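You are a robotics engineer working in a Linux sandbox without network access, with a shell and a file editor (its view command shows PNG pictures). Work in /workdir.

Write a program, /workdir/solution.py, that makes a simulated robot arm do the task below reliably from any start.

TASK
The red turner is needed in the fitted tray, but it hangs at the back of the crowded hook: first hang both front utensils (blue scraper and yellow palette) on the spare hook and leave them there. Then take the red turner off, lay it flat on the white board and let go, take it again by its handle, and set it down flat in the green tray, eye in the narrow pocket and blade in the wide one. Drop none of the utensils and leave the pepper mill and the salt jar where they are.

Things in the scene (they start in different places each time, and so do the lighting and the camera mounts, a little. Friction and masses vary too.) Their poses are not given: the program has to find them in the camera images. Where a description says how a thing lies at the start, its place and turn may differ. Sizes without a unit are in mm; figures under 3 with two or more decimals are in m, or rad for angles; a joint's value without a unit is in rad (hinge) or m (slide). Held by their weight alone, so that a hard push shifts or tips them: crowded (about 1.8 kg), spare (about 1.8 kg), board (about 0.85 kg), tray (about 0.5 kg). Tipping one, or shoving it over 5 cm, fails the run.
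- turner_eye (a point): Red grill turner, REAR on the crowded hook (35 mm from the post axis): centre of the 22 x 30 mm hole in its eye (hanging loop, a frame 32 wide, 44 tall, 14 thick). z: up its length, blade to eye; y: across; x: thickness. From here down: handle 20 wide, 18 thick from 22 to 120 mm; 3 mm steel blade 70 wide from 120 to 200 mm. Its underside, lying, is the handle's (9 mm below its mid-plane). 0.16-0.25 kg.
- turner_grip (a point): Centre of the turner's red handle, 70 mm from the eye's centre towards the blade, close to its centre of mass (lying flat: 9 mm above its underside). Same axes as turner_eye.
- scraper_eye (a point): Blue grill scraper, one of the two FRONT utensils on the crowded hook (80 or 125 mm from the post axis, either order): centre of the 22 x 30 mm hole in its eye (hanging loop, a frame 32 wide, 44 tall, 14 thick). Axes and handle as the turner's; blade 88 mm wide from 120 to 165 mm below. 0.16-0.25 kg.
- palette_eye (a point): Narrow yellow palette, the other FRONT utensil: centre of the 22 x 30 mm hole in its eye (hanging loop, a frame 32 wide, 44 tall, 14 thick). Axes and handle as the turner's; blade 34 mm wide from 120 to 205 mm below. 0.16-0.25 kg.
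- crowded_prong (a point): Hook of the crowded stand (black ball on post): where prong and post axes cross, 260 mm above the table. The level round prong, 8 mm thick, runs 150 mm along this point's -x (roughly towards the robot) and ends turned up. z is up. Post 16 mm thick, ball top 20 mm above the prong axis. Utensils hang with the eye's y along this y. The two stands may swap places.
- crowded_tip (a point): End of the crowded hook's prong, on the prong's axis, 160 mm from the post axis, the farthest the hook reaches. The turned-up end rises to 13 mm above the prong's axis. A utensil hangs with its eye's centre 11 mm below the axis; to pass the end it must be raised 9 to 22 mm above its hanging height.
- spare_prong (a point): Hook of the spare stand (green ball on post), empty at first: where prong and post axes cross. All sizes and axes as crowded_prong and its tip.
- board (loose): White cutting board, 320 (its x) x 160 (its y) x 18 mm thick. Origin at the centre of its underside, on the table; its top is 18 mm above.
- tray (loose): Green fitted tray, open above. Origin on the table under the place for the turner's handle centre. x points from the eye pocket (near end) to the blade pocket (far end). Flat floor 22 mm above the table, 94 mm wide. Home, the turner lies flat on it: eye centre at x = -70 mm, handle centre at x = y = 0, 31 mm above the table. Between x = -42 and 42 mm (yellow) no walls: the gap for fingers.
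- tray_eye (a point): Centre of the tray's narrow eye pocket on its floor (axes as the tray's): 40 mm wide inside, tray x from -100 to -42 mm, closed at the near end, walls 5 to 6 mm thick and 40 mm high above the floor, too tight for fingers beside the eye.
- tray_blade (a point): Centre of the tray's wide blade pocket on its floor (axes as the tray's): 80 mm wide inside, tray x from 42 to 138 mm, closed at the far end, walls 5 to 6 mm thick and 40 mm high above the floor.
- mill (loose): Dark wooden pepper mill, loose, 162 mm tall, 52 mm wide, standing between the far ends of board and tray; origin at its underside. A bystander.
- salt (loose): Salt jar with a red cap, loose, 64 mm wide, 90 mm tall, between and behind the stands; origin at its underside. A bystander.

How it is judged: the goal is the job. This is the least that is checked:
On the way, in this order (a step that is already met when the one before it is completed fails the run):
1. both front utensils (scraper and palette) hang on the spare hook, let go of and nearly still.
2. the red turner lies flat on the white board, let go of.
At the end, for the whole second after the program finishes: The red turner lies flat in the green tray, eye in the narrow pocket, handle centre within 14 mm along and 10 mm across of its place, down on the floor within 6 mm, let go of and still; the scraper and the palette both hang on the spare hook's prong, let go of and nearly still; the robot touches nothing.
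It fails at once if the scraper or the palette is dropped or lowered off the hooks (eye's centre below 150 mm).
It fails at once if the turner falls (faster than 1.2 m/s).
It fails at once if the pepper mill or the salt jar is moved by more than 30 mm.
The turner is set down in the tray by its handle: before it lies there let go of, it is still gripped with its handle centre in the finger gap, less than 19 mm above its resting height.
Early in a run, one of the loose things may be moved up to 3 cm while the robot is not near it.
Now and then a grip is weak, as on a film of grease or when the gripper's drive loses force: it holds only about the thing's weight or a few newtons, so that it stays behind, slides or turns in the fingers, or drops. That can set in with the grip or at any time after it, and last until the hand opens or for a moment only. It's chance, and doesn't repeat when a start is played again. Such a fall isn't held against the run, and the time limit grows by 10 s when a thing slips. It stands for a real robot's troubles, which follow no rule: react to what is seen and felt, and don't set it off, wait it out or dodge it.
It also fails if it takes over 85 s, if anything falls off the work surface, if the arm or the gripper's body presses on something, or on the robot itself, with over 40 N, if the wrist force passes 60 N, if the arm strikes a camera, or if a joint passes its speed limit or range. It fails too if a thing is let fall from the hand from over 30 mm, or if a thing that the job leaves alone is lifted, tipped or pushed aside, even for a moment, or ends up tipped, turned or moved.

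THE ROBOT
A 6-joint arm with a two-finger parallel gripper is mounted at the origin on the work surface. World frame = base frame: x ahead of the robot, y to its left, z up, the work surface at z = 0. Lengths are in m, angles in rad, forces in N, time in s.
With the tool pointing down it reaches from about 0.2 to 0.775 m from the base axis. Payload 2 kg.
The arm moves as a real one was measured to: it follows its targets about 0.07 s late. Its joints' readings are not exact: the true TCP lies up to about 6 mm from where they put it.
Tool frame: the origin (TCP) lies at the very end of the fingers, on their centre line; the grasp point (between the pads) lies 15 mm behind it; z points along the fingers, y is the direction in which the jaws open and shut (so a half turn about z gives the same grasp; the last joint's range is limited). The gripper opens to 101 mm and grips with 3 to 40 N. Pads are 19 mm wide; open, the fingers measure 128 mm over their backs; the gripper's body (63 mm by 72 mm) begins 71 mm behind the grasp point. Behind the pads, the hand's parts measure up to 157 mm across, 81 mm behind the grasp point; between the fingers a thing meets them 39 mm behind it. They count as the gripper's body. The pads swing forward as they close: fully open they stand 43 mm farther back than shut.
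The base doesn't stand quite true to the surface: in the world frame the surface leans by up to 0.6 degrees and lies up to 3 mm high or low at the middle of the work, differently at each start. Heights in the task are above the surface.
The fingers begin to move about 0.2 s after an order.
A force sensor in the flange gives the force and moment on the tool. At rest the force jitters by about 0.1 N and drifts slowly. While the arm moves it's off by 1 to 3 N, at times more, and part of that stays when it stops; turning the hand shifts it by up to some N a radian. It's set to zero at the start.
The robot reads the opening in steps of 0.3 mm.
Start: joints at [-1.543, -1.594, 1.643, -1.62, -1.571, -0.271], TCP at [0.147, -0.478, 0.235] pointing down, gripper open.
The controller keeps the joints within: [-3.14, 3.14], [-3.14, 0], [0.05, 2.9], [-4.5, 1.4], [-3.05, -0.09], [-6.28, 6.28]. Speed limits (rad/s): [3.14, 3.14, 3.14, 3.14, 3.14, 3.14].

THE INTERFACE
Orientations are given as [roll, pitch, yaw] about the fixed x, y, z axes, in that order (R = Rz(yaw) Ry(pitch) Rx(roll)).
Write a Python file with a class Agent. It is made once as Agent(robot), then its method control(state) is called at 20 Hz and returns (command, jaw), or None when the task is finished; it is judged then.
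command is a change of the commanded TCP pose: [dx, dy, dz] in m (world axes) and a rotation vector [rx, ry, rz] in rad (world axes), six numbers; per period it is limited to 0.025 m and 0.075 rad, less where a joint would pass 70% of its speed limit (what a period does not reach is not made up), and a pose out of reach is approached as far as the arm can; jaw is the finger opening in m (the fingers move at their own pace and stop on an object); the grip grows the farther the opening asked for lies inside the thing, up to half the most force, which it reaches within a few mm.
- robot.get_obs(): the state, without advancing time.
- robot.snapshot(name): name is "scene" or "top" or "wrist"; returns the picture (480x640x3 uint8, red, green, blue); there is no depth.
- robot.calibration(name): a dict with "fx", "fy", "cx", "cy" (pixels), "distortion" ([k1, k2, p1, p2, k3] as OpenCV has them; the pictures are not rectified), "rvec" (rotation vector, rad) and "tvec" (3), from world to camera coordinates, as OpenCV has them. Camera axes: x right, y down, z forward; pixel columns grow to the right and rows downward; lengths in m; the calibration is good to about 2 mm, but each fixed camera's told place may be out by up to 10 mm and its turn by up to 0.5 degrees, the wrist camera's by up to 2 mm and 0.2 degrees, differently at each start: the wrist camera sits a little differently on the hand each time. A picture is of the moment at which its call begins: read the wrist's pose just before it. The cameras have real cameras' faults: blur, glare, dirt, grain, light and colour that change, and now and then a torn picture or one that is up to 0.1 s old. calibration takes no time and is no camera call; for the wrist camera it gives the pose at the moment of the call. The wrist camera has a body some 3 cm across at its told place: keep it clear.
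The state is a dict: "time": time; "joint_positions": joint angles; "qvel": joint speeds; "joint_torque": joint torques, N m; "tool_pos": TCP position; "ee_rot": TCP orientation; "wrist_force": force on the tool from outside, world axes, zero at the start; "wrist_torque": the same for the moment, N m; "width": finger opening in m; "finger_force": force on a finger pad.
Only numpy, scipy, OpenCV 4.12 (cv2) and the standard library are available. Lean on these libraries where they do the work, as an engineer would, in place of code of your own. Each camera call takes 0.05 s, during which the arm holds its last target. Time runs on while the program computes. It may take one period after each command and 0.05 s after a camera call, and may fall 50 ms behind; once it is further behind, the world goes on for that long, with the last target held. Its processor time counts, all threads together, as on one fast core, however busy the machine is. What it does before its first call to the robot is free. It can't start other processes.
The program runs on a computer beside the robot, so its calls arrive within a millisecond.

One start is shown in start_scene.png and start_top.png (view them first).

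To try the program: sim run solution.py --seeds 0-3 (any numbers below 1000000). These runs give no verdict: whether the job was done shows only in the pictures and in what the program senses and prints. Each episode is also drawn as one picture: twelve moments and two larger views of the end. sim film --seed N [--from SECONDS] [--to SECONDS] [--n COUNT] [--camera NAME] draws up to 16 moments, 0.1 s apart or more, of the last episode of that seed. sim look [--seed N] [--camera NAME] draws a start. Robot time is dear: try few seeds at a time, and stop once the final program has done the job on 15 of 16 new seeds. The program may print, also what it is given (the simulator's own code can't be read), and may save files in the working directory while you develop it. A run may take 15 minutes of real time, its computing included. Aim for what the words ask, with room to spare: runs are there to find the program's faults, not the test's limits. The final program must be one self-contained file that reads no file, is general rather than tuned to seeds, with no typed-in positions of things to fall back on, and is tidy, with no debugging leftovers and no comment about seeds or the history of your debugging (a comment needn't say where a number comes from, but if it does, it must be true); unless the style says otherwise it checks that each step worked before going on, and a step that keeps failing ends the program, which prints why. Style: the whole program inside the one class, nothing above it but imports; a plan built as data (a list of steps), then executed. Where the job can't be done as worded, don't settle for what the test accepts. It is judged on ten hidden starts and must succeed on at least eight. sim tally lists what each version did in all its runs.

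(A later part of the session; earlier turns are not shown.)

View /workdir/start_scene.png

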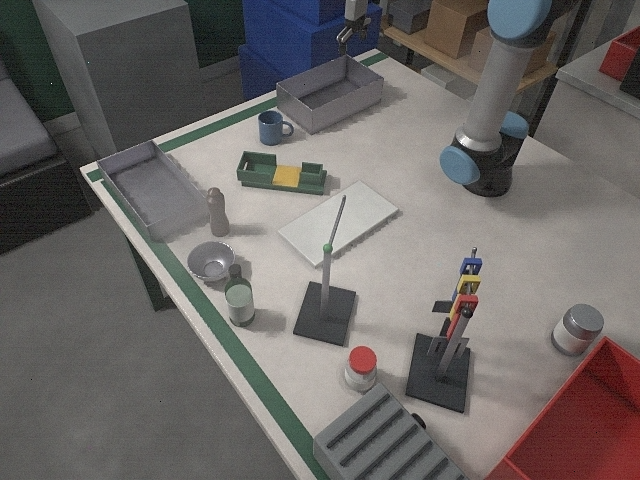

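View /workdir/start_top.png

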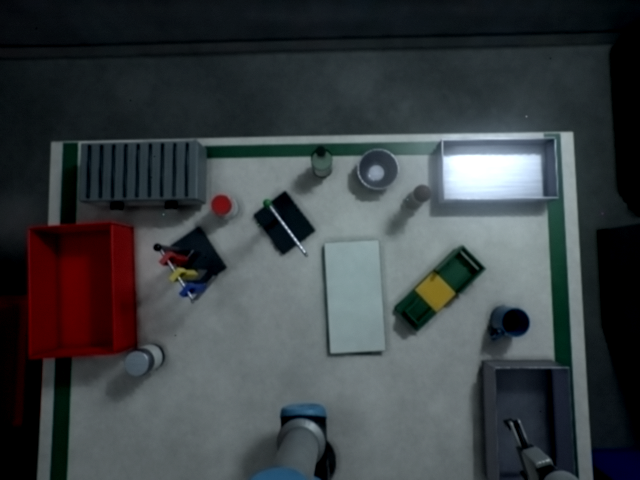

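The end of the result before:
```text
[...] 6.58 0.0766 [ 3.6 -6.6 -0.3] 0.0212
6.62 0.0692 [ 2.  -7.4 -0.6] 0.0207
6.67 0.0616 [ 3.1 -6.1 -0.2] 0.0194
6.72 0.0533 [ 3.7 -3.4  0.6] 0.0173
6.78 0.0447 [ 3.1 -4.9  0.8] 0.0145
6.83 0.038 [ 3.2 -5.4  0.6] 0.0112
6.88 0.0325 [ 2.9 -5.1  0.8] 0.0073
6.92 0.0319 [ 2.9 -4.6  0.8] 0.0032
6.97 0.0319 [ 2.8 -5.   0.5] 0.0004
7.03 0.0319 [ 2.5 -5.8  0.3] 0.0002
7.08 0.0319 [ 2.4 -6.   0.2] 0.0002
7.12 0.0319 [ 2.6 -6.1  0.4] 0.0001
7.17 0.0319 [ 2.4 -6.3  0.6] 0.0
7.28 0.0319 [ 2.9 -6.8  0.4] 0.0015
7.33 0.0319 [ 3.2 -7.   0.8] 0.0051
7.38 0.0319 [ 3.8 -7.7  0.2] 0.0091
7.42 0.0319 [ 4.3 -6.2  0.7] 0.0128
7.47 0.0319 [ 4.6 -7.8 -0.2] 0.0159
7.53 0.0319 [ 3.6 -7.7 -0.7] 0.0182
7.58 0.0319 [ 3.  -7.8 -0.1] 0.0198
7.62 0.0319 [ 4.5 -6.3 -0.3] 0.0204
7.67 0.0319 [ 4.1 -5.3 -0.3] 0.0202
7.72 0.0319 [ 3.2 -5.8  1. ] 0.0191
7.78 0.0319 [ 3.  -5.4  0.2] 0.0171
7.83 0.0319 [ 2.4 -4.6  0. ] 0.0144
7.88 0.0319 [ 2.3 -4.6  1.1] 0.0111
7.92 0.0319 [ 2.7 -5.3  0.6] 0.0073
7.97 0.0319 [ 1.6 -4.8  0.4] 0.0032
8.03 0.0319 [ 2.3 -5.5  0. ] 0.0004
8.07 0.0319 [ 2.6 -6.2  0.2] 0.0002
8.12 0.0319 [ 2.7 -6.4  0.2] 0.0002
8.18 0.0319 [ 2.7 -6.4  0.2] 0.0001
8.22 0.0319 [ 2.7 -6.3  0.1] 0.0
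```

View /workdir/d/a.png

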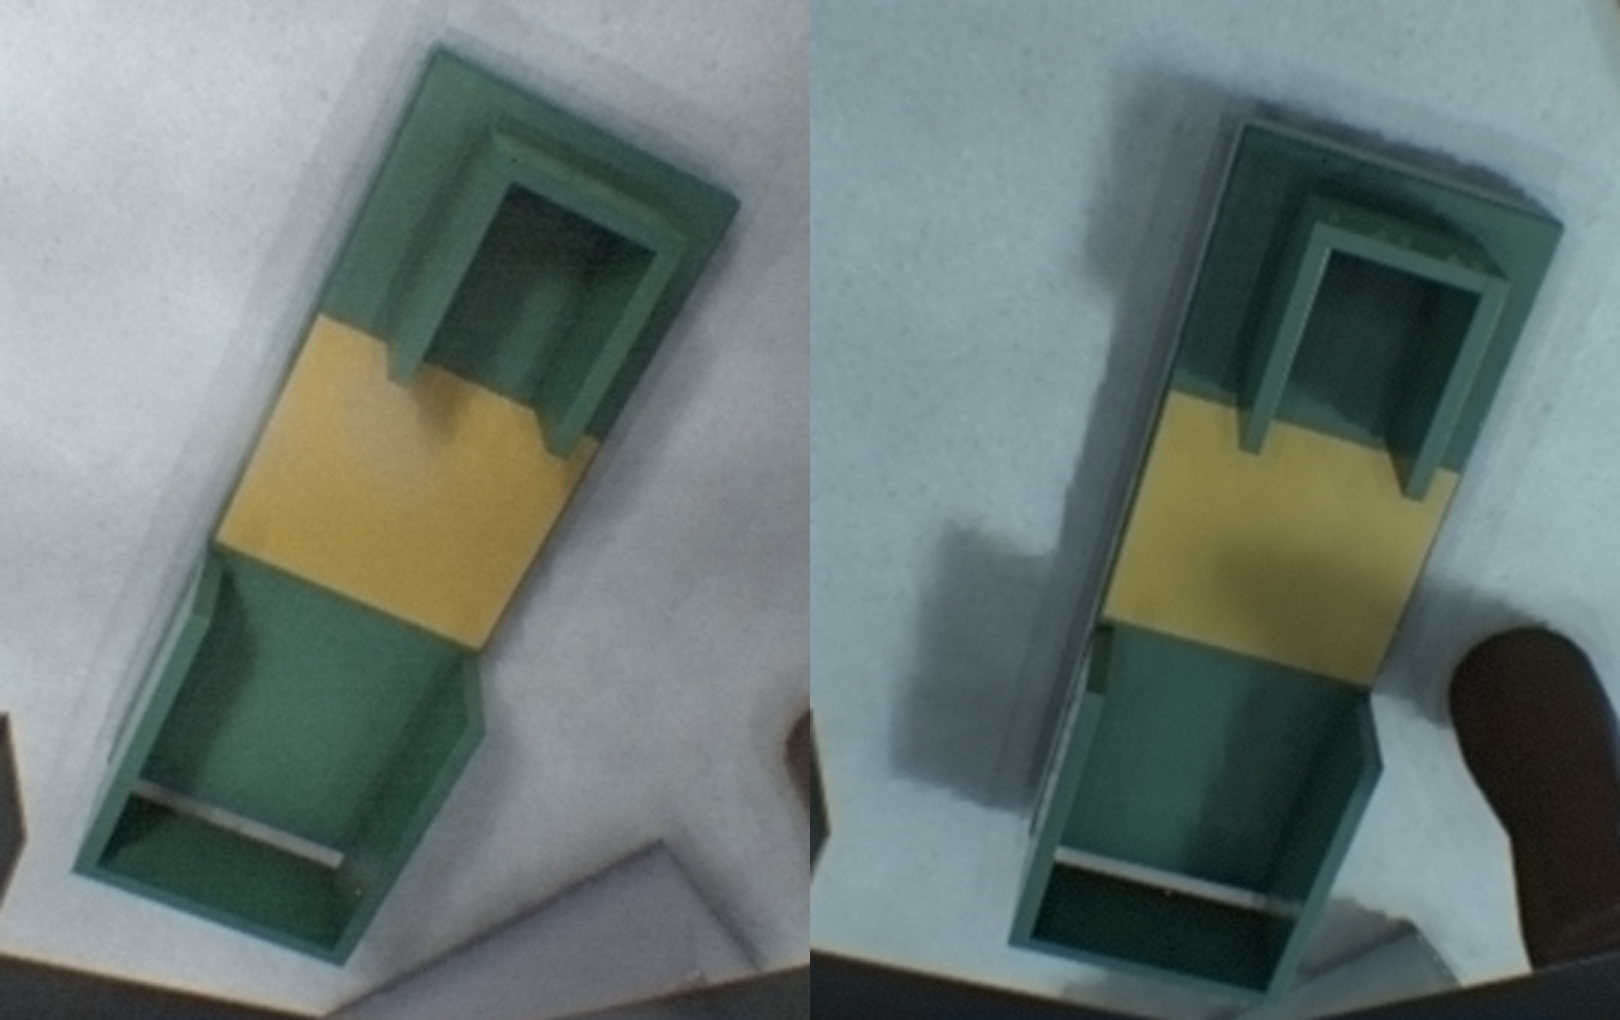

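```bash
cd /workdir; cat > solution.py <<'E'
import itertools
from types import SimpleNamespace

import cv2
import numpy as np
from scipy.optimize import least_squares
from scipy.spatial.transform import Rotation


class Agent:
    """Clears the crowded hook, then moves the red turner via the board into its tray.

    The fixed cameras give rough places; the wrist camera gives exact ones, by fitting
    solid models to its pictures. Poses are 4 x 4 matrices. A hand pose is
    (x, y, z, yaw, tilt): yaw points away from the camera's side of the hand, and tilt
    swings the fingers from straight down towards that direction.
    """

    DT = 0.05
    CELL = 0.004            # cell of the plan views made from the fixed cameras
    PRONG_Z = 0.260
    PRONG_REACH = 0.160
    HANG = 0.011            # a hanging eye's centre below the prong's axis
    RAISE = 0.0155          # middle of the range in which an eye passes the prong's end
    EYE_DEPTH = 0.016       # TCP beyond the eye's centre when gripping an eye
    EYE_WIDTH = 0.032
    HANDLE_WIDTH = 0.020
    HANDLE_AT = 0.070       # handle centre from the eye's centre
    HALF_THICK = 0.009      # a lying utensil's mid-plane above its support
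    BOARD_TOP = 0.018
    TRAY_FLOOR = 0.022
    OVER_HOOKS = 0.335      # TCP height that clears the stands
    UTENSILS = {            # colour, blade width, length below the eye's centre
        "turner": ("red", 0.070, 0.200),
        "scraper": ("blue", 0.088, 0.165),
        "palette": ("yellow", 0.034, 0.205),
    }

    class StepFailed(Exception):
        pass

    def __init__(self, robot):
        cv2.setNumThreads(1)
        self.robot = robot
        self.models = self.build_models()
        self.grid = np.stack(np.meshgrid(np.arange(0.1, 0.85, self.CELL),
                                         np.arange(-0.7, 0.7, self.CELL), indexing="ij"), -1)
        self.poses = {}         # latest world pose of each thing
        self.held = None        # pose of the held utensil in the tool frame
        self.state = None
        self.hand = None        # commanded hand pose
        self.jaw = 0.1
        self.program = self.execute()

    def control(self, state):
        self.state = state
        if self.hand is None:
            self.hand = np.r_[state["tool_pos"], state["ee_rot"][2] + np.pi, 0.0]
        command = next(self.program, None)
        return None if command is None else (command, self.jaw)

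    # ------------------------------------------------------------------ the plan

    def execute(self):
        yield from self.survey()
        front, middle = self.order
        plan = [
            (self.measure_spare,),
            (self.measure_crowded,),
            (self.unhook, front),
            (self.hang, front, 0.060),
            (self.unhook, middle),
            (self.hang, middle, 0.105),
            (self.unhook, "turner"),
            (self.lay_on_board,),
            (self.measure_tray,),
            (self.take_by_handle,),
            (self.set_in_tray,),
        ]
        for step, *args in plan:
            try:
                yield from step(*args)
                print(f"{self.state['time']:5.1f} s  done: {step.__name__}", *args)
            except self.StepFailed as why:
                print(f"giving up at {step.__name__}: {why}")
                return

    def require(self, condition, why):
        if not condition:
            raise self.StepFailed(why)

    # ------------------------------------------------------------------ steps

    def survey(self):
        """Find everything roughly with the two fixed cameras."""
        yield from self.wait(0.05)
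        views = [self.view("top"), self.view("scene")]
        self.find_hooks(views)
        self.find_tray(views)
        self.find_board(views)

    def look_at_hook(self, name):
        """Two wrist views from either side of a prong, the nearer side first."""
        hook = self.poses[name]
        spots = [np.r_[self.at(hook, -0.055, side, 0)[:2], self.OVER_HOOKS, self.yaw_of(hook), 0]
                 for side in (-0.06, 0.06)]
        spots.sort(key=lambda spot: np.linalg.norm(spot[:2] - self.hand[:2]))
        self.jaw = 0.1
        views = []
        for spot in spots:
            yield from self.move(self.route(spot, self.OVER_HOOKS), speed=0.6)
            views.append((yield from self.look()))
        return views

    def measure_spare(self):
        views = yield from self.look_at_hook("spare")
        pose = self.search(views, "spare", self.poses["spare"], x=(0.021, 0.003), y=(0.021, 0.002),
                           z=(0.008, 0.004), rz=(0.12, 0.015))
        pose = self.search(views, "spare", pose, x=(0.003, 0.0015), y=(0.003, 0.001),
                           z=(0.006, 0.0015), rz=(0.02, 0.005))
        pose, match = self.fit(views, "spare", pose, (0.005, 0.005, 0.005, 0, 0.003, 0.05))
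        self.require(match > 0.45, "the spare hook is not recognised")
        self.poses["spare"] = pose

    def measure_crowded(self):
        views = yield from self.look_at_hook("crowded")
        names = ["turner", *self.order[::-1]]
        for name in names:
            pose = self.search(views, name, self.poses[name], x=(0.021, 0.003), y=(0.021, 0.003),
                               z=(0.008, 0.004))
            self.poses[name], _ = self.fit_hanging(views, name, pose, 0.004)
        eyes = np.array([self.at(self.poses[name], 0, 0, self.HANG) for name in names])
        along = eyes[0] - eyes[2]
        pose = self.pose(eyes.mean(0), np.arctan2(along[1], along[0])) @ self.pose((0.080, 0, 0))
        pose = self.search(views, "crowded", pose, names, x=(0.006, 0.002), y=(0.005, 0.001),
                           z=(0.003, 0.0015), rz=(0.06, 0.01))
        pose, match = self.fit(views, "crowded", pose, (0.005, 0.005, 0.003, 0, 0.003, 0.05), names)
        self.require(match > 0.4, "the crowded hook is not recognised")
        self.poses["crowded"] = pose

    def unhook(self, name):
        """Grip a utensil's eye from above and slide it off the crowded hook."""
        hook = self.poses["crowded"]
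        yaw = self.yaw_of(hook)
        self.jaw = 0.058
        above = np.r_[self.at(self.poses[name], 0, 0, 0.05), yaw, 0]
        yield from self.move(self.route(above, above[2] + 0.015), speed=0.45)
        views = [(yield from self.look())]
        eye, match = self.fit_hanging(views, name, self.poses[name], 0.001)
        self.require(match > 0.35, f"the {name} is not seen on its hook")
        x, y, _ = self.at(np.linalg.inv(hook) @ eye, 0, 0, 0)
        grip = np.r_[self.at(hook, x, y / 2, -self.HANG - self.EYE_DEPTH), yaw, 0]
        clear = yield from self.move([grip], speed=0.12, limit=6)
        self.require(clear, f"the fingers met something above the {name}")
        yield from self.close(self.EYE_WIDTH)
        self.held = np.linalg.inv(self.tool()) @ self.pose(self.at(hook, x, y / 2, -self.HANG), yaw)
        height = self.RAISE - self.HANG
        yield from self.move([self.carrying(hook, x, 0, height)], speed=0.06, blend=0.2)
        yield from self.check_held(name)
        clear = yield from self.move([self.carrying(hook, -self.PRONG_REACH - 0.03, 0, height)],
                                     speed=0.12, limit=5)
        self.require(clear, f"the {name} caught on the crowded hook")

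    def hang(self, name, distance):
        """Thread the held eye onto the spare hook and leave it `distance` from the post."""
        hook = self.poses["spare"]
        height = self.RAISE - self.HANG
        entry = self.carrying(hook, -self.PRONG_REACH - 0.02, 0, height)
        yield from self.move(self.round_tips(entry), speed=0.3, blend=0.5)
        yield from self.check_held(name)
        path = [self.carrying(hook, x, 0, height) for x in (-self.PRONG_REACH - 0.015, -0.140)]
        clear = yield from self.move(path, speed=0.05, blend=0.2, limit=4)
        self.require(clear, f"the {name} met the spare hook's end")
        clear = yield from self.move([self.carrying(hook, -distance, 0, height),
                                      self.carrying(hook, -distance, 0, -self.HANG + 0.001)],
                                     speed=0.1, blend=0.2, limit=6)
        yield from self.release(0.058)
        yield from self.move([self.hand + (0, 0, 0.066, 0, 0)], speed=0.2)
        views = [(yield from self.look())]
        expected = hook @ self.pose((-distance, 0, -self.HANG))
        self.poses[name], match = self.fit_hanging(views, name, expected, 0.001)
        self.require(match > 0.35, f"the {name} is not seen on the spare hook")

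    def lay_on_board(self):
        """Stand the blade's end on the board, then swing the eye down about it."""
        board = self.poses["board"]
        over = np.r_[self.at(board, -0.09, 0, 0)[:2], self.hand[2] + 0.02, self.yaw_of(board), 0]
        yield from self.move(self.round_tips(over), speed=0.3, blend=0.5)
        views = yield from self.check_held("turner")
        board = self.search(views, "board", board, x=(0.045, 0.003), y=(0.045, 0.003), rz=(0.15, 0.025))
        board, match = self.fit(views, "board", board, (0.01, 0.01, 0, 0, 0, 0.05))
        self.require(match > 0.3, "the board is not recognised")
        board[2, 3] = self.poses["crowded"][2, 3] - self.PRONG_Z
        self.poses["board"] = board

        side = -0.015 * np.sign(self.at(np.linalg.inv(board) @ self.poses["spare"], 0, 0, 0)[1])
        yaw = self.yaw_of(board)
        length = self.UTENSILS["turner"][2]
        eye_in_hand = self.at(self.held, 0, 0, 0)
        path = []
        for angle in np.radians(np.arange(20, 91, 10)):
            tilt = np.interp(angle, np.radians((0, 35, 90)), np.radians((0, 35, 0)))
            margin = np.interp(angle, np.radians((20, 50, 90)), (0.012, 0.008, 0.003 + eye_in_hand[2] * -1))
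            eye = self.at(board, 0.095 - length * np.sin(angle), side,
                          self.BOARD_TOP + margin + length * np.cos(angle))
            path.append(np.r_[eye - self.attitude(yaw, tilt).apply(eye_in_hand), yaw, tilt])
        yield from self.move([path[0] + (0, 0, 0.01, 0, 0)], speed=0.2)
        yield from self.move(path, speed=0.12, limit=15)
        yield from self.release(0.058)
        self.poses["turner"] = self.lying(self.pose(self.at(board, 0.095 - length + self.HANDLE_AT, side,
                                                             self.BOARD_TOP), yaw))
        yield from self.move([self.hand + (0, 0, 0.04, 0, 0), self.over_lying(self.poses["turner"])], speed=0.3)
        views = [(yield from self.look())]
        self.poses["turner"], match = self.fit_lying(views, "turner", self.poses["turner"])
        self.require(match > 0.35, "the turner is not seen lying on the board")

    def measure_tray(self):
        tray = self.poses["tray"]
        self.jaw = 0.1
        views = []
        for x, z in ((0.0, 0.21), (0.0, 0.21)):
            spot = np.r_[self.at(tray, x, 0.045 * (1 - 2 * len(views)), z), self.yaw_of(tray), 0]
            yield from self.move(self.route(spot, 0.2), speed=0.5)
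            views.append((yield from self.look()))
        tray = self.search(views, "tray", tray, x=(0.048, 0.004), y=(0.048, 0.004), rz=(0.18, 0.03))
        tray = self.search(views, "tray", tray, x=(0.004, 0.002), y=(0.004, 0.001), z=(0.008, 0.002),
                           rz=(0.03, 0.01))
        tray, match = self.fit(views, "tray", tray, (0.005, 0.005, 0.005, 0.003, 0.003, 0.05))
        self.require(match > 0.35, "the tray is not recognised")
        self.poses["tray"] = tray

    def take_by_handle(self):
        self.jaw = 0.05
        above = self.over_lying(self.poses["turner"])
        yield from self.move(self.route(above, 0.2), speed=0.5)
        views = [(yield from self.look())]
        turner, match = self.fit_lying(views, "turner", self.poses["turner"])
        self.require(match > 0.35, "the turner is not seen on the board")
        grip = np.r_[self.at(turner, 0, 0, -self.HANDLE_AT) - (0, 0, 0.005), self.heading(turner), 0]
        clear = yield from self.move([grip + (0, 0, 0.03, 0, 0), grip], speed=0.12, limit=8)
        yield from self.close(self.HANDLE_WIDTH)
        self.held = np.linalg.inv(self.tool()) @ turner
        self.held[1, 3] = 0
        yield from self.move([self.hand + (0, 0, 0.02, 0, 0)], speed=0.08, blend=0.2)
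        yield from self.check_held("turner")

    def set_in_tray(self):
        tray = self.poses["tray"]

        def holding(x, z):
            eye = self.at(tray, x - self.HANDLE_AT, 0, self.TRAY_FLOOR + self.HALF_THICK + z)
            turn = self.yaw_of(tray) - self.heading(self.tool() @ self.held)
            yaw = self.hand[3] + self.wrap(turn)
            return np.r_[eye - self.attitude(yaw, 0).apply(self.held[:3, 3]), yaw, 0]

        over = holding(0, 0.06)
        start = np.r_[self.hand[:2], over[2], self.hand[3:]]
        back = start - np.r_[0.04 * np.cos(start[3]), 0.04 * np.sin(start[3]), 0, 0, 0]
        yield from self.move([start, back, holding(-0.16, 0.06), over], speed=0.3, blend=0.4)
        yield from self.check_held("turner")
        clear = yield from self.move([holding(0, 0.05), holding(0, 0.006)], speed=0.06, blend=0.2, limit=4)
        self.require(clear, "the turner met the tray's walls")
        yield from self.move([holding(0, -0.003)], speed=0.015, blend=0.1, limit=2.5)
        print("seat", self.hand[2] - holding(0, 0)[2])
        yield from self.release(0.045)
        yield from self.move([self.hand + (0, 0, 0.09, 0, 0)], speed=0.2)
        views = [(yield from self.look())]
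        home = self.lying(tray @ self.pose((0, 0, self.TRAY_FLOOR)))
        turner, match = self.fit_lying(views, "turner", home)
        print("end", self.at(np.linalg.inv(tray) @ turner, 0, 0, -self.HANDLE_AT), match)

    # ------------------------------------------------------------------ gripping

    def close(self, width):
        self.jaw = width - 0.012
        yield from self.wait(0.3)
        for _ in range(20):
            before = self.state["width"]
            yield from self.wait(self.DT)
            if abs(self.state["width"] - before) < 2e-4 and before < width + 0.004:
                break
        yield from self.wait(0.1)
        self.require(abs(self.state["width"] - width) < 0.004, "the fingers did not close on the utensil")

    def release(self, opening):
        self.jaw = opening
        self.held = None
        for _ in range(20):
            yield from self.wait(self.DT)
            if self.state["width"] > opening - 0.008:
                break

    def check_held(self, name):
        """Measure where the utensil sits between the fingers."""
        views = [(yield from self.look())]
        tool = self.tool()
        pose = self.search(views, name, tool @ self.held, x=(0.004, 0.001), y=(0.003, 0.001), z=(0.004, 0.001))
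        pose, match = self.fit(views, name, pose, (0.002, 0.002, 0.002, 0.01, 0.05, 0.01))
        self.require(match > 0.3, f"the {name} is not seen in the hand")
        self.held = np.linalg.inv(tool) @ pose
        return views

    def carrying(self, hook, x, y, z):
        """The hand pose that puts the held eye's centre at a point of a hook's frame."""
        yaw = self.yaw_of(hook)
        return np.r_[self.at(hook, x, y, z) - self.attitude(yaw, 0).apply(self.held[:3, 3]), yaw, 0]

    def over_lying(self, utensil):
        return np.r_[self.at(utensil, 0, 0, -self.HANDLE_AT) + (0, 0, 0.08), self.heading(utensil), 0]

    # ------------------------------------------------------------------ motion

    def wait(self, seconds):
        for _ in range(round(seconds / self.DT)):
            yield np.zeros(6)

    def move(self, waypoints, speed, blend=0.3, limit=None, turn_speed=1.4):
        """Follow waypoints with rounded corners.

        Returns False if it stopped early because the wrist force changed by over `limit`.
        """
        points = np.array([self.hand, *waypoints], float)
        steps = np.diff(points, axis=0)
        spans = np.maximum(np.linalg.norm(steps[:, :3], axis=1) / min(speed, 0.48),
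                           np.linalg.norm(steps[:, 3:], axis=1) / turn_speed)
        knots = np.r_[0, np.cumsum(spans + 1e-6)]
        window = np.hanning(round(blend / self.DT) + 2)[1:-1]
        times = self.DT * np.arange(2 - len(window), np.ceil(knots[-1] / self.DT) + len(window))
        path = np.column_stack([np.convolve(np.interp(times, knots, column), window / window.sum(), "valid")
                                for column in points.T])
        unloaded = self.state["wrist_force"]
        for point in path:
            yield self.command(point)
            if limit and np.linalg.norm(self.state["wrist_force"] - unloaded) > limit:
                yield self.command(np.r_[self.state["tool_pos"], self.hand[3:]])
                return False
        return True

    def command(self, hand):
        turn = self.attitude(*hand[3:]) * self.attitude(*self.hand[3:]).inv()
        change = np.r_[hand[:3] - self.hand[:3], turn.as_rotvec()]
        self.hand = hand
        return change

    def route(self, goal, height):
        """Waypoints for the empty hand: up to `height`, round the base, down to `goal`."""
        ends = np.array([self.hand, goal])
        if np.linalg.norm(ends[1, :2] - ends[0, :2]) > 0.03:
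            ends[:, 2] = np.maximum(ends[:, 2], height)
        ends[:, :2] = np.column_stack([np.hypot(ends[:, 0], ends[:, 1]), np.arctan2(ends[:, 1], ends[:, 0])])
        arc = np.linspace(ends[0], ends[1], 12)
        arc[:, :2] = arc[:, :1] * np.column_stack([np.cos(arc[:, 1]), np.sin(arc[:, 1])])
        return [*arc, goal]

    def round_tips(self, goal):
        """Waypoints that take a hanging utensil to `goal` on the robot's side of both hooks."""
        tips = [self.at(self.poses[name], -self.PRONG_REACH, 0, 0) for name in ("crowded", "spare")]
        radius = min(np.hypot(*tip[:2]) for tip in tips) - 0.05
        path = []
        for share in (0.15, 0.5, 0.85):
            point = self.hand + share * (goal - self.hand)
            point[:2] *= min(1, radius / np.hypot(*point[:2]))
            path.append(point)
        return [*path, goal]

    # ------------------------------------------------------------------ frames

    @staticmethod
    def pose(position, yaw=0.0, rotation=None):
        matrix = np.eye(4)
        matrix[:3, :3] = (Rotation.from_euler("z", yaw) if rotation is None else rotation).as_matrix()
        matrix[:3, 3] = position
        return matrix

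    @staticmethod
    def at(pose, x, y, z):
        return pose[:3] @ (x, y, z, 1.0)

    @staticmethod
    def apply(pose, points):
        return points @ pose[:3, :3].T + pose[:3, 3]

    @staticmethod
    def attitude(yaw, tilt):
        return Rotation.from_euler("ZY", (yaw, np.pi - tilt))

    @staticmethod
    def wrap(angle):
        return (angle + np.pi) % (2 * np.pi) - np.pi

    @staticmethod
    def yaw_of(pose):
        return np.arctan2(pose[1, 0], pose[0, 0])

    @staticmethod
    def heading(utensil):
        """Direction from eye to blade of a lying utensil."""
        return np.arctan2(-utensil[1, 2], -utensil[0, 2])

    def lying(self, support):
        """A utensil lying along a frame's x, its handle's centre over the origin."""
        return support @ self.pose((-self.HANDLE_AT, 0, self.HALF_THICK), rotation=Rotation.from_euler("y", -np.pi / 2))

    def tool(self):
        return self.pose(self.state["tool_pos"], rotation=Rotation.from_euler("xyz", self.state["ee_rot"]))

    def nudged(self, pose, change):
        return pose @ self.pose(change[:3], rotation=Rotation.from_rotvec(change[3:]))

    # ------------------------------------------------------------------ pictures

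    def look(self):
        """Let the arm come to rest, then take a wrist view."""
        yield from self.wait(0.2)
        return self.view("wrist")

    def view(self, camera):
        """The median of three pictures, which removes grain and a torn frame."""
        calibration = self.robot.calibration(camera)
        a, b, c = (self.robot.snapshot(camera) for _ in range(3))
        image = np.maximum(np.minimum(a, b), np.minimum(np.maximum(a, b), c))
        to_camera = self.pose(calibration["tvec"], rotation=Rotation.from_rotvec(calibration["rvec"]))
        view = SimpleNamespace(image=image, lens=calibration, to_camera=to_camera,
                               centre=np.linalg.inv(to_camera)[:3, 3], maps={}, fingertips=None)
        if camera == "wrist":
            half = self.state["width"] / 2
            back = 0.051 - np.sqrt(max(0.051 ** 2 - half ** 2, 0))
            tips = np.array([(0.01, -half, -back), (0.01, half, -back)])
            view.fingertips = self.project(view, self.apply(self.tool(), tips))
        return view

    def project(self, view, points):
        local = self.apply(view.to_camera, points)
        flat = local[..., :2] / np.maximum(local[..., 2:], 1e-3)
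        k1, k2, _, _, k3 = view.lens["distortion"]
        r2 = np.minimum((flat ** 2).sum(-1, keepdims=True), 1.0)
        flat = flat * (1 + r2 * (k1 + r2 * (k2 + r2 * k3)))
        return flat * (view.lens["fx"], view.lens["fy"]) + (view.lens["cx"], view.lens["cy"])

    @staticmethod
    def sample(image, pixels):
        return cv2.remap(image, pixels.astype(np.float32), None, cv2.INTER_LINEAR)

    @staticmethod
    def colour_map(view, colour):
        """How strongly each pixel has a colour, 0 to 1, with the picture's median taken as grey."""
        if colour not in view.maps:
            grey = np.median(view.image[::8, ::8].reshape(-1, 3), axis=0).astype(np.float32)
            r, g, b = cv2.split(cv2.GaussianBlur(view.image, (3, 3), 0) / np.maximum(grey, 1))
            if colour == "red":
                excess = r - np.maximum(g, b) - np.maximum(g - b, 0)
            elif colour == "green":
                excess = g - np.maximum(r, b)
            elif colour == "blue":
                excess = b - np.maximum(r, g)
            else:
                excess = np.minimum(r, g) - b
            view.maps[colour] = np.clip(excess / (np.maximum(np.maximum(r, g), b) + 0.15), 0, 1)
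        return view.maps[colour]

    @staticmethod
    def edge_map(view):
        """Colour gradient energy per pixel: its two double-angle components and its total."""
        if "edges" not in view.maps:
            image = cv2.GaussianBlur(cv2.log(view.image.astype(np.float32) + 30), (5, 5), 0.9)
            gx = cv2.Sobel(image, -1, 1, 0, scale=1 / 8)
            gy = cv2.Sobel(image, -1, 0, 1, scale=1 / 8)
            mean = np.full((1, 3), 1 / 3)
            xx, xy, yy = (cv2.transform(product, mean) for product in (gx * gx, gx * gy, gy * gy))
            view.maps["edges"] = cv2.merge([xx - yy, 2 * xy, xx + yy])
        return view.maps["edges"]

    # ------------------------------------------------------------------ rough places

    def plan_view(self, view, image, height):
        """A picture redrawn on the world's x-y grid at one height."""
        points = np.dstack([self.grid, np.full(self.grid.shape[:2], height)])
        return self.sample(image, self.project(view, points))

    def spots(self, views, colour, height, size):
        """Plan of small patches of a colour which both fixed cameras see at that height."""
        product = 1.0
        for view in views:
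            plan = self.plan_view(view, self.colour_map(view, colour), height)
            spot = (cv2.GaussianBlur(plan, (0, 0), size / self.CELL)
                    - 1.5 * cv2.GaussianBlur(plan, (0, 0), 3 * size / self.CELL))
            product = product * cv2.dilate(np.maximum(spot, 0), np.ones((7, 7)))
        return cv2.GaussianBlur(np.sqrt(product), (0, 0), 2)

    def peak(self, plan):
        return self.grid[np.unravel_index(plan.argmax(), plan.shape)]

    def find_hooks(self, views):
        plans = {name: self.spots(views, colour, self.PRONG_Z + 0.008, 0.007)
                 for name, (colour, _, _) in self.UTENSILS.items()}
        together = np.prod([cv2.dilate(plan, np.ones((25, 25))) for plan in plans.values()], axis=0)
        near = np.linalg.norm(self.grid - self.peak(cv2.blur(together, (9, 9))), axis=-1) < 0.09
        eyes = {name: self.peak(plan * near) for name, plan in plans.items()}
        self.order = sorted(("scraper", "palette"), key=lambda name: -np.linalg.norm(eyes[name] - eyes["turner"]))
        along = eyes["turner"] - eyes[self.order[0]]
        self.require(0.06 < np.linalg.norm(along) < 0.12, "no row of three utensils is seen")
        middle = np.r_[np.mean(list(eyes.values()), axis=0), self.PRONG_Z]
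        hook = self.pose(middle, np.arctan2(along[1], along[0])) @ self.pose((0.080, 0, 0))
        self.poses["crowded"] = hook
        for name, distance in zip([*self.order, "turner"], (0.125, 0.080, 0.035)):
            self.poses[name] = hook @ self.pose((-distance, 0, -self.HANG))

        ball = np.r_[self.peak(self.spots(views, "green", self.PRONG_Z + 0.01, 0.007)), self.PRONG_Z]
        yaws = np.arctan2(ball[1], ball[0]) + np.arange(-0.8, 0.8, 0.03)
        scores = [sum(self.scores(view, "spare", self.pose(ball, yaw), (),
                                  self.offsets(x=(0.012, 0.006), y=(0.016, 0.002))).max() for view in views)
                  for yaw in yaws]
        self.poses["spare"] = self.pose(ball, yaws[np.argmax(scores)])

    def find_tray(self, views):
        centre = self.peak(self.spots(views, "yellow", self.TRAY_FLOOR, 0.03))
        green = self.plan_view(views[0], self.colour_map(views[0], "green"), self.TRAY_FLOOR + 0.02)
        offsets = self.grid - centre
        weight = np.where((np.linalg.norm(offsets, axis=-1) < 0.14) & (green > 0.04), green, 0)
        self.require(weight.sum() > 5, "no tray is seen")
        _, axes = np.linalg.eigh(np.cov(offsets.reshape(-1, 2).T, aweights=weight.ravel()))
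        along = axes[:, 1] * np.sign(axes[:, 1] @ centre)
        self.poses["tray"] = self.pose(np.r_[centre, 0], np.arctan2(along[1], along[0]))

    def find_board(self, views):
        """The best board-sized outline between the stands and the tray."""
        tray = self.poses["tray"][:2, 3]
        stand = min((self.poses[name][:2, 3] for name in ("crowded", "spare")),
                    key=lambda place: np.linalg.norm(place - tray))
        between = np.r_[(tray + stand) / 2, 0]
        offsets = self.offsets(x=(0.2, 0.006), y=(0.12, 0.004))
        best = -np.inf
        for yaw in np.arctan2(between[1], between[0]) + np.arange(-0.6, 0.61, 0.05):
            pose = self.pose(between, yaw)
            scores = self.scores(views[0], "board", pose, (), offsets)
            if scores.max() > best:
                best, self.poses["board"] = scores.max(), self.nudged(pose, offsets[scores.argmax()])

    # ------------------------------------------------------------------ models

    def build_models(self):
        """Solid models: boxes (x0, x1, y0, y1, z0, z1) and rods (end, end, radius), in mm."""
        models = {}
        for name, (colour, blade, length) in self.UTENSILS.items():
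            painted = [(-7, 7, -16, 16, 15, 22), (-7, 7, -16, 16, -22, -15), (-7, 7, -16, -11, -15, 15),
                       (-7, 7, 11, 16, -15, 15), (-9, 9, -10, 10, -120, -22)]
            steel = [(-1.5, 1.5, -500 * blade, 500 * blade, -1000 * length, -120)]
            models[name] = self.model(painted, steel, colour=colour, spacing=3)
        rods = [((0, 0, 10), (0, 0, 10), 10), ((-12, 0, 0), (-148, 0, 0), 4), ((-156, 0, 9), (-156, 0, 9), 4)]
        models["spare"] = self.model(rods=rods, colour="green", spacing=4)
        models["crowded"] = self.model(rods=rods, spacing=3)
        walls = [(-105, -42, -25, -20, 22, 62), (-105, -42, 20, 25, 22, 62), (-106, -100, -25, 25, 22, 62),
                 (42, 144, -45, -40, 22, 62), (42, 144, 40, 45, 22, 62), (138, 144, -45, 45, 22, 62),
                 (-120, 144, -47, 47, 21, 21.8)]
        models["tray"] = self.model([(-42, 42, -46, 46, 21.9, 22.2)], walls, colour="yellow", spacing=6)
        models["board"] = self.model(plain=[(-160, 160, -80, 80, 17.9, 18)], spacing=12, contrast=0.008)
        return models

    @staticmethod
    def model(painted=(), plain=(), rods=(), colour=None, spacing=4, contrast=0.02):
        """Sample the boxes' edges and the painted boxes' faces."""
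        boxes = np.array([*painted, *plain], float).reshape(-1, 3, 2)
        edges, skin = [np.empty((0, 6))], [np.empty((0, 3))]
        for index, box in enumerate(boxes):
            counts = np.round((box[:, 1] - box[:, 0]) / spacing).astype(int)
            inner = [np.linspace(*box[axis], 2 * counts[axis] + 1)[1::2] for axis in range(3)]
            for axis in range(3):
                line = list(itertools.product(*(inner[k] if k == axis else box[k] for k in range(3))))
                edges.append(np.array([(*point, *np.eye(3)[axis]) for point in line]).reshape(-1, 6))
                if index < len(painted):
                    face = itertools.product(*(box[k] if k == axis else inner[k][::2] for k in range(3)))
                    skin.append(np.array(list(face)).reshape(-1, 3))
        edges = np.vstack(edges)
        return SimpleNamespace(boxes=boxes / 1000, edges=edges[:, :3] / 1000, tangents=edges[:, 3:],
                               skin=np.vstack(skin) / 1000, colour=colour, contrast=contrast,
                               rods=[(np.array(a) / 1000, np.array(b) / 1000, r / 1000) for a, b, r in rods],
                               spacing=spacing / 1000)

    def outline(self, model, eye):
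        """Edge points, their tangents and painted points of a model seen from `eye`."""
        points, tangents, skin = [model.edges], [model.tangents], [model.skin]
        for start, end, radius in model.rods:
            sight = (eye - start) / np.linalg.norm(eye - start)
            length = np.linalg.norm(end - start)
            axis = (end - start) / length if length else np.array([1.0, 0, 0])
            across = np.cross(axis, sight)
            across /= np.linalg.norm(across)
            if length:
                line = np.linspace(start, end, round(length / model.spacing))
                points += [line + radius * across, line - radius * across]
                tangents.append(np.tile(axis, (2 * len(line), 1)))
            else:
                angles = np.linspace(0, 2 * np.pi, 20, endpoint=False)[:, None]
                ring = np.cos(angles) * across + np.sin(angles) * np.cross(sight, across)
                points.append(start + radius * ring)
                tangents.append(np.cross(sight, ring))
                if start is model.rods[0][0]:
                    skin.append(start + 0.7 * radius * ring)
        return np.vstack(points), np.vstack(tangents), np.vstack(skin)

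    def visible(self, view, points, solids):
        """Which world points are in the picture, clear of the gripper and of (model, pose) solids."""
        u, v = self.project(view, points).T
        seen = (u > 4) & (u < 635) & (v > 4) & (v < 475)
        if view.fingertips is not None:
            left, right = np.sort(view.fingertips[:, 0])
            row = view.fingertips[0, 1]
            between = (u > left - 3) & (u < right + 3) & (v < row + 85)
            beside = (np.abs(u - (left + right) / 2) > (right - left) / 2 + 45) & (v < row + 35)
            seen &= (v < row - 6) | between | beside
        for model, pose in solids:
            inverse = np.linalg.inv(pose)
            start = self.apply(inverse, points)
            ray = self.apply(inverse, view.centre) - start
            shrunk = model.boxes + (2e-5, -2e-5)
            hits = (shrunk[None] - start[:, None, :, None]) / (ray[:, None, :, None] + 1e-12)
            enter, leave = hits.min(-1).max(-1), hits.max(-1).min(-1)
            seen &= ~((enter < leave) & (leave > 0)).any(-1)
        return seen

    def features(self, view, name, pose, behind):
        """A model's visible edge and painted points: pixels, and how they move with its pose."""
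        model = self.models[name]
        points, tangents, skin = self.outline(model, self.apply(np.linalg.inv(pose), view.centre))
        solids = [(model, pose)] + [(self.models[other], self.poses[other]) for other in behind]
        seen = self.visible(view, self.apply(pose, np.vstack([points, skin])), solids)
        on_edge, on_skin = np.split(seen, [len(points)])
        points, tangents = points[on_edge], tangents[on_edge]
        both = np.vstack([points, skin[on_skin]])
        step = 1e-4
        moved = [both + step * axis for axis in np.eye(3)] + [both + step * np.cross(axis, both) for axis in np.eye(3)]
        pixels = self.project(view, self.apply(pose, both))
        jacobian = (self.project(view, self.apply(pose, np.array(moved))) - pixels) / step
        along = np.einsum("kni,nk->ni", jacobian[:3, :len(points)], tangents)
        angle = np.arctan2(along[:, 0], -along[:, 1])
        return SimpleNamespace(pixels=pixels, jacobian=jacobian, edges=len(points),
                               normals=np.column_stack([np.cos(angle), np.sin(angle)]),
                               double=np.column_stack([np.cos(2 * angle), np.sin(2 * angle)]))

    # ------------------------------------------------------------------ fitting

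    @staticmethod
    def offsets(**ranges):
        """A grid of pose changes; each keyword gives (half range, step) for one axis."""
        axes = [np.linspace(-ranges[key][0], ranges[key][0], 2 * round(ranges[key][0] / ranges[key][1]) + 1)
                if key in ranges else [0.0] for key in ("x", "y", "z", "rx", "ry", "rz")]
        return np.stack(np.meshgrid(*axes, indexing="ij"), -1).reshape(-1, 6)

    def scores(self, view, name, pose, behind, offsets):
        """How well a model's edges and colour match a view, for each small change of its pose."""
        model = self.models[name]
        seen = self.features(view, name, pose, behind)
        if seen.edges < 10:
            return np.zeros(len(offsets))
        key = ("directions", model.contrast)
        if key not in view.maps:
            energy = self.edge_map(view)
            view.maps[key] = cv2.GaussianBlur(energy[..., :2] / (energy[..., 2:] + model.contrast ** 2), (5, 5), 1.0)

        def moved(chosen):
            shift = offsets.astype(np.float32) @ seen.jacobian[:, chosen].reshape(6, -1).astype(np.float32)
            return shift.reshape(len(offsets), -1, 2) + seen.pixels[chosen].astype(np.float32)

        chosen = slice(0, seen.edges, 1 + seen.edges // 120)
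        double = seen.double[chosen].astype(np.float32)
        total = self.sample(view.maps[key], moved(chosen)).reshape(len(offsets), -1) @ double.ravel() / len(double)
        painted = len(seen.pixels) - seen.edges
        if model.colour and painted:
            colour = self.sample(self.colour_map(view, model.colour), moved(slice(seen.edges, None, 1 + painted // 60)))
            total += 0.5 * np.minimum(colour / 0.15, 1).mean(1)
        return total

    def search(self, views, name, pose, behind=(), **ranges):
        offsets = self.offsets(**ranges)
        return self.nudged(pose, offsets[sum(self.scores(view, name, pose, behind, offsets) for view in views).argmax()])

    def fit(self, views, name, pose, spread, behind=()):
        """Pull a model's edges onto the pictures' edges.

        `spread` is the starting pose's uncertainty along its six axes, 0 for a fixed one.
        Returns the pose and the share of the visible edge points that match.
        """
        spread = np.array(spread)
        contrast = self.models[name].contrast
        total = np.zeros(6)
        for reach in (4.0, 2.5, 2.0):
            rows, gaps, weights = [], [], []
            steps = np.arange(-reach, reach + 0.1, 0.25)
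            for view in views:
                seen = self.features(view, name, pose, behind)
                if seen.edges < 10:
                    continue
                pixels = seen.pixels[:seen.edges, None] + steps[:, None] * seen.normals[:, None]
                smooth = cv2.remap(self.edge_map(view), pixels.astype(np.float32), None, cv2.INTER_CUBIC)
                energy = np.einsum("nsi,ni->ns", smooth[..., :2], seen.double)
                crest = (energy > np.roll(energy, 1, 1)) & (energy >= np.roll(energy, -1, 1)) & (energy > 0)
                crest[:, [0, -1]] = False
                strength = np.where(crest, energy / (np.abs(energy) + contrast ** 2), 0)
                best = (strength * np.exp(-0.5 * (steps / reach) ** 2)).argmax(1)
                rows.append(np.einsum("kni,ni->nk", seen.jacobian[:, :seen.edges], seen.normals))
                gaps.append(steps[best])
                weights.append(strength[np.arange(len(best)), best])
            if not rows:
                return pose, 0.0
            rows, gaps, weights = np.vstack(rows) * spread, np.concatenate(gaps), np.concatenate(weights)
            matrix = np.vstack([rows * weights[:, None], np.eye(6)])
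            target = np.r_[gaps * weights, -total]
            change = least_squares(lambda x: matrix @ x - target, np.zeros(6), jac=lambda x: matrix.copy(),
                                   loss="soft_l1", f_scale=0.5, max_nfev=12).x
            total += change
            pose = self.nudged(pose, change * spread)
        return pose, float(np.mean((np.abs(gaps - rows @ change) < 1.2) & (weights > 0.3)))

    def fit_hanging(self, views, name, pose, height_spread):
        pose = self.search(views, name, pose, x=(0.006, 0.0015), y=(0.006, 0.0015),
                           z=(height_spread, 0.002) if height_spread > 0.002 else (0, 1), rz=(0.3, 0.075))
        return self.fit(views, name, pose, (0.003, 0.003, height_spread, 0.03, 0.03, 0.15))

    def fit_lying(self, views, name, pose):
        pose = self.search(views, name, pose, y=(0.021, 0.0015), z=(0.021, 0.003), rx=(0.15, 0.025))
        return self.fit(views, name, pose, (0.001, 0.003, 0.003, 0.03, 0.003, 0.003))
E
cat > dev/dbg.py <<'E'
import sys,pickle,time,numpy as np,cv2,copy
from types import SimpleNamespace
from scipy.spatial.transform import Rotation
sys.path.insert(0,'/workdir')
import solution
def draw(a,v,name,pose,behind=(),z=2,size=220):
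    f=a.features(v,name,pose,behind); p=f.pixels[:f.edges]
    if len(p)==0: p=np.array([[320.,240]])
    c=(p.max(0)+p.min(0))/2; s=min(3,400/(np.ptp(p,axis=0).max()+30))
    M=np.array([[s,0,200-s*c[0]],[0,s,200-s*c[1]]])
    im=cv2.warpAffine(v.image,M,(400,400),flags=cv2.INTER_CUBIC)
    for q in p@M[:,:2].T+M[:,2]: cv2.circle(im,tuple((q*8).round().astype(int).tolist()),6,(255,0,255),-1,cv2.LINE_AA,3)
    return im
def strip(v):
    d=dict(v.__dict__); d['maps']={}; return SimpleNamespace(**d)
class Agent(solution.Agent):
    def __init__(s,r):
        super().__init__(r); s.fits=[]; s.views=[]; s.trace=[]; s.key='%05d'%int(abs(r.calibration('top')['tvec'][1])*1e5); print('key',s.key)
    def view(s,c):
        v=super().view(c); v.id=len(s.views); v.t=s.state['time']; v.tool=s.tool(); s.views.append(strip(v)); return v
    def fit(s,views,name,pose,spread,behind=()):
        p,m=super().fit(views,name,pose,spread,behind)
        s.fits.append(dict(t=s.state['time'],ids=[v.id for v in views],name=name,init=pose,pose=p,m=m,behind=behind,spread=spread,poses=copy.deepcopy(s.poses),held=s.held,tool=s.tool()))
        return p,m
    def control(s,st):
        out=super().control(st)
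        s.trace.append((st,s.hand.copy(),s.jaw))
        if out is None or (st['time']>84 and not hasattr(s,'saved')):
            s.saved=1; pickle.dump((s.views,s.fits,s.trace),open('/workdir/d/run_%s.pkl'%s.key,'wb'))
        return out
E
cat > dev/show.py <<'E'
import sys; sys.path.insert(0,'/workdir/dev')
from dbg import *
import glob,os
k=sys.argv[1]; f='d/run_%s.pkl'%k if k!='last' else max(glob.glob('d/run_*'),key=os.path.getmtime)
V,F,T=pickle.load(open(f,'rb')); a=solution.Agent(None); ims=[]
lo,hi=(float(sys.argv[2]),float(sys.argv[3])) if len(sys.argv)>3 else (0,999)
np.set_printoptions(precision=1,suppress=True,linewidth=200)
for x in F:
    if not lo<=x['t']<=hi: continue
    a.poses=x['poses']; p=x['pose']
    s='%5.1f %-8s m=%.2f'%(x['t'],x['name'],x['m'])
    h=''
    if x['held'] is not None and x['name'] in a.UTENSILS:
        H=np.linalg.inv(x['tool'])@p; h='held %s dir %s'%(H[:3,3]*1e3,np.degrees(-H[:3,2]))
    print(s,p[:3,3]*1e3,np.degrees(Rotation.from_matrix(p[:3,:3]).as_euler('xyz')) if p[2,2]>.5 else np.degrees([a.heading(p),p[2,2],p[2,1]]),h)
    if len(sys.argv)>4: continue
    for i in x['ids']:
        im=draw(a,V[i],x['name'],p,x['behind']); cv2.putText(im,s,(3,15),0,.5,(255,255,0),1); ims.append(im)
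if ims:
  while len(ims)%5: ims.append(ims[0]*0)
  cv2.imwrite('d/a.png',np.vstack([np.hstack(ims[i:i+5]) for i in range(0,len(ims),5)])[...,::-1])
E
cat > dev/tcoarse.py <<'E'
import sys; sys.path.insert(0,'/workdir/dev')
from dbg import *
import glob
ims=[]
for f in sorted(glob.glob('d/start*'))+(sorted(glob.glob('d/run_*')) if len(sys.argv)>1 else []):
    d=pickle.load(open(f,'rb'))
    class R:
        i=0
        def calibration(s,n): return d[n+'_c']
        def snapshot(s,n): s.i+=1; return d[n][s.i%3]
    a=solution.Agent(R()); t0=time.process_time()
    V=[a.view('top'),a.view('scene')] if 'start' in f else d[0][:2]; tt=[]
    for fn in (a.find_hooks,a.find_tray,a.find_board):
        fn(V); tt.append(round(time.process_time()-t0,2))
    im=V[0].image.copy()
    for n,p in a.poses.items():
        ft=a.features(V[0],n,p,())
        if n in a.UTENSILS: cv2.circle(im,tuple(a.project(V[0],p[:3,3]).astype(int).tolist()),2,dict(turner=(255,0,0),scraper=(0,200,255),palette=(255,255,0))[n],-1); continue
        for q in ft.pixels[:ft.edges].round().astype(int): im[q[1],q[0]]=(255,0,255)
    ims.append(im[150:380,110:510]); print(f,tt,{n:np.r_[a.poses[n][:2,3],a.yaw_of(a.poses[n])].round(2).tolist() for n in ('crowded','spare','board','tray')})
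while len(ims)%4: ims.append(ims[0]*0)
cv2.imwrite('d/a.png',np.vstack([np.hstack(ims[i:i+4]) for i in range(0,len(ims),4)])[...,::-1])
E
OMP_NUM_THREADS=1 python3 dev/tcoarse.py
```

View /workdir/d/a.png

```text
d/start_60519.pkl [0.16, 0.18, 0.23] {'crowded': [0.69, 0.13, 0.56], 'spare': [0.57, 0.36, 0.64], 'board': [0.51, -0.09, -0.0], 'tray': [0.54, -0.38, -1.01]}
d/start_61214.pkl [0.13, 0.15, 0.2] {'crowded': [0.51, 0.36, 0.59], 'spare': [0.68, 0.14, 0.42], 'board': [0.53, -0.11, 0.14], 'tray': [0.56, -0.4, -1.09]}
d/start_62494.pkl [0.12, 0.14, 0.19] {'crowded': [0.5, 0.37, 0.6], 'spare': [0.69, 0.1, 0.39], 'board': [0.58, -0.11, 0.06], 'tray': [0.55, -0.4, -0.84]}
d/start_62773.pkl [0.13, 0.14, 0.19] {'crowded': [0.7, 0.04, 0.22], 'spare': [0.59, 0.37, 0.42], 'board': [0.49, -0.16, -0.05], 'tray': [0.51, -0.41, -0.84]}
d/start_62922.pkl [0.13, 0.15, 0.2] {'crowded': [0.69, 0.13, 0.63], 'spare': [0.55, 0.34, 0.48], 'board': [0.55, -0.16, -0.16], 'tray': [0.5, -0.44, -0.97]}
d/start_63101.pkl [0.13, 0.15, 0.2] {'crowded': [0.57, 0.3, 0.38], 'spare': [0.65, 0.11, 0.62], 'board': [0.53, -0.1, -0.1], 'tray': [0.54, -0.35, -0.86]}
d/start_63200.pkl [0.13, 0.14, 0.2] {'crowded': [0.59, 0.38, 0.65], 'spare': [0.67, 0.1, 0.51], 'board': [0.56, -0.12, 0.14], 'tray': [0.59, -0.36, -1.05]}
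d/start_63549.pkl [0.13, 0.14, 0.2] {'crowded': [0.64, 0.12, 0.63], 'spare': [0.59, 0.35, 0.48], 'board': [0.46, -0.11, 0.08], 'tray': [0.57, -0.38, -1.08]}
d/start_63698.pkl [0.12, 0.14, 0.19] {'crowded': [0.7, 0.08, 0.48], 'spare': [0.57, 0.33, 0.42], 'board': [0.55, -0.13, -0.04], 'tray': [0.5, -0.38, -1.03]}
d/start_63967.pkl [0.12, 0.14, 0.19] {'crowded': [0.65, 0.09, 0.48], 'spare': [0.55, 0.31, 0.61], 'board': [0.49, -0.16, 0.03], 'tray': [0.52, -0.41, -0.9]}
d/start_64150.pkl [0.12, 0.14, 0.19] {'crowded': [0.68, 0.15, 0.48], 'spare': [0.54, 0.32, 0.39], 'board': [0.58, -0.11, -0.05], 'tray': [0.55, -0.4, -1.12]}
d/start_64916.pkl [0.12, 0.14, 0.19] {'crowded': [0.69, 0.15, 0.46], 'spare': [0.56, 0.36, 0.56], 'board': [0.6, -0.06, 0.06], 'tray': [0.53, -0.39, -0.85]}
```

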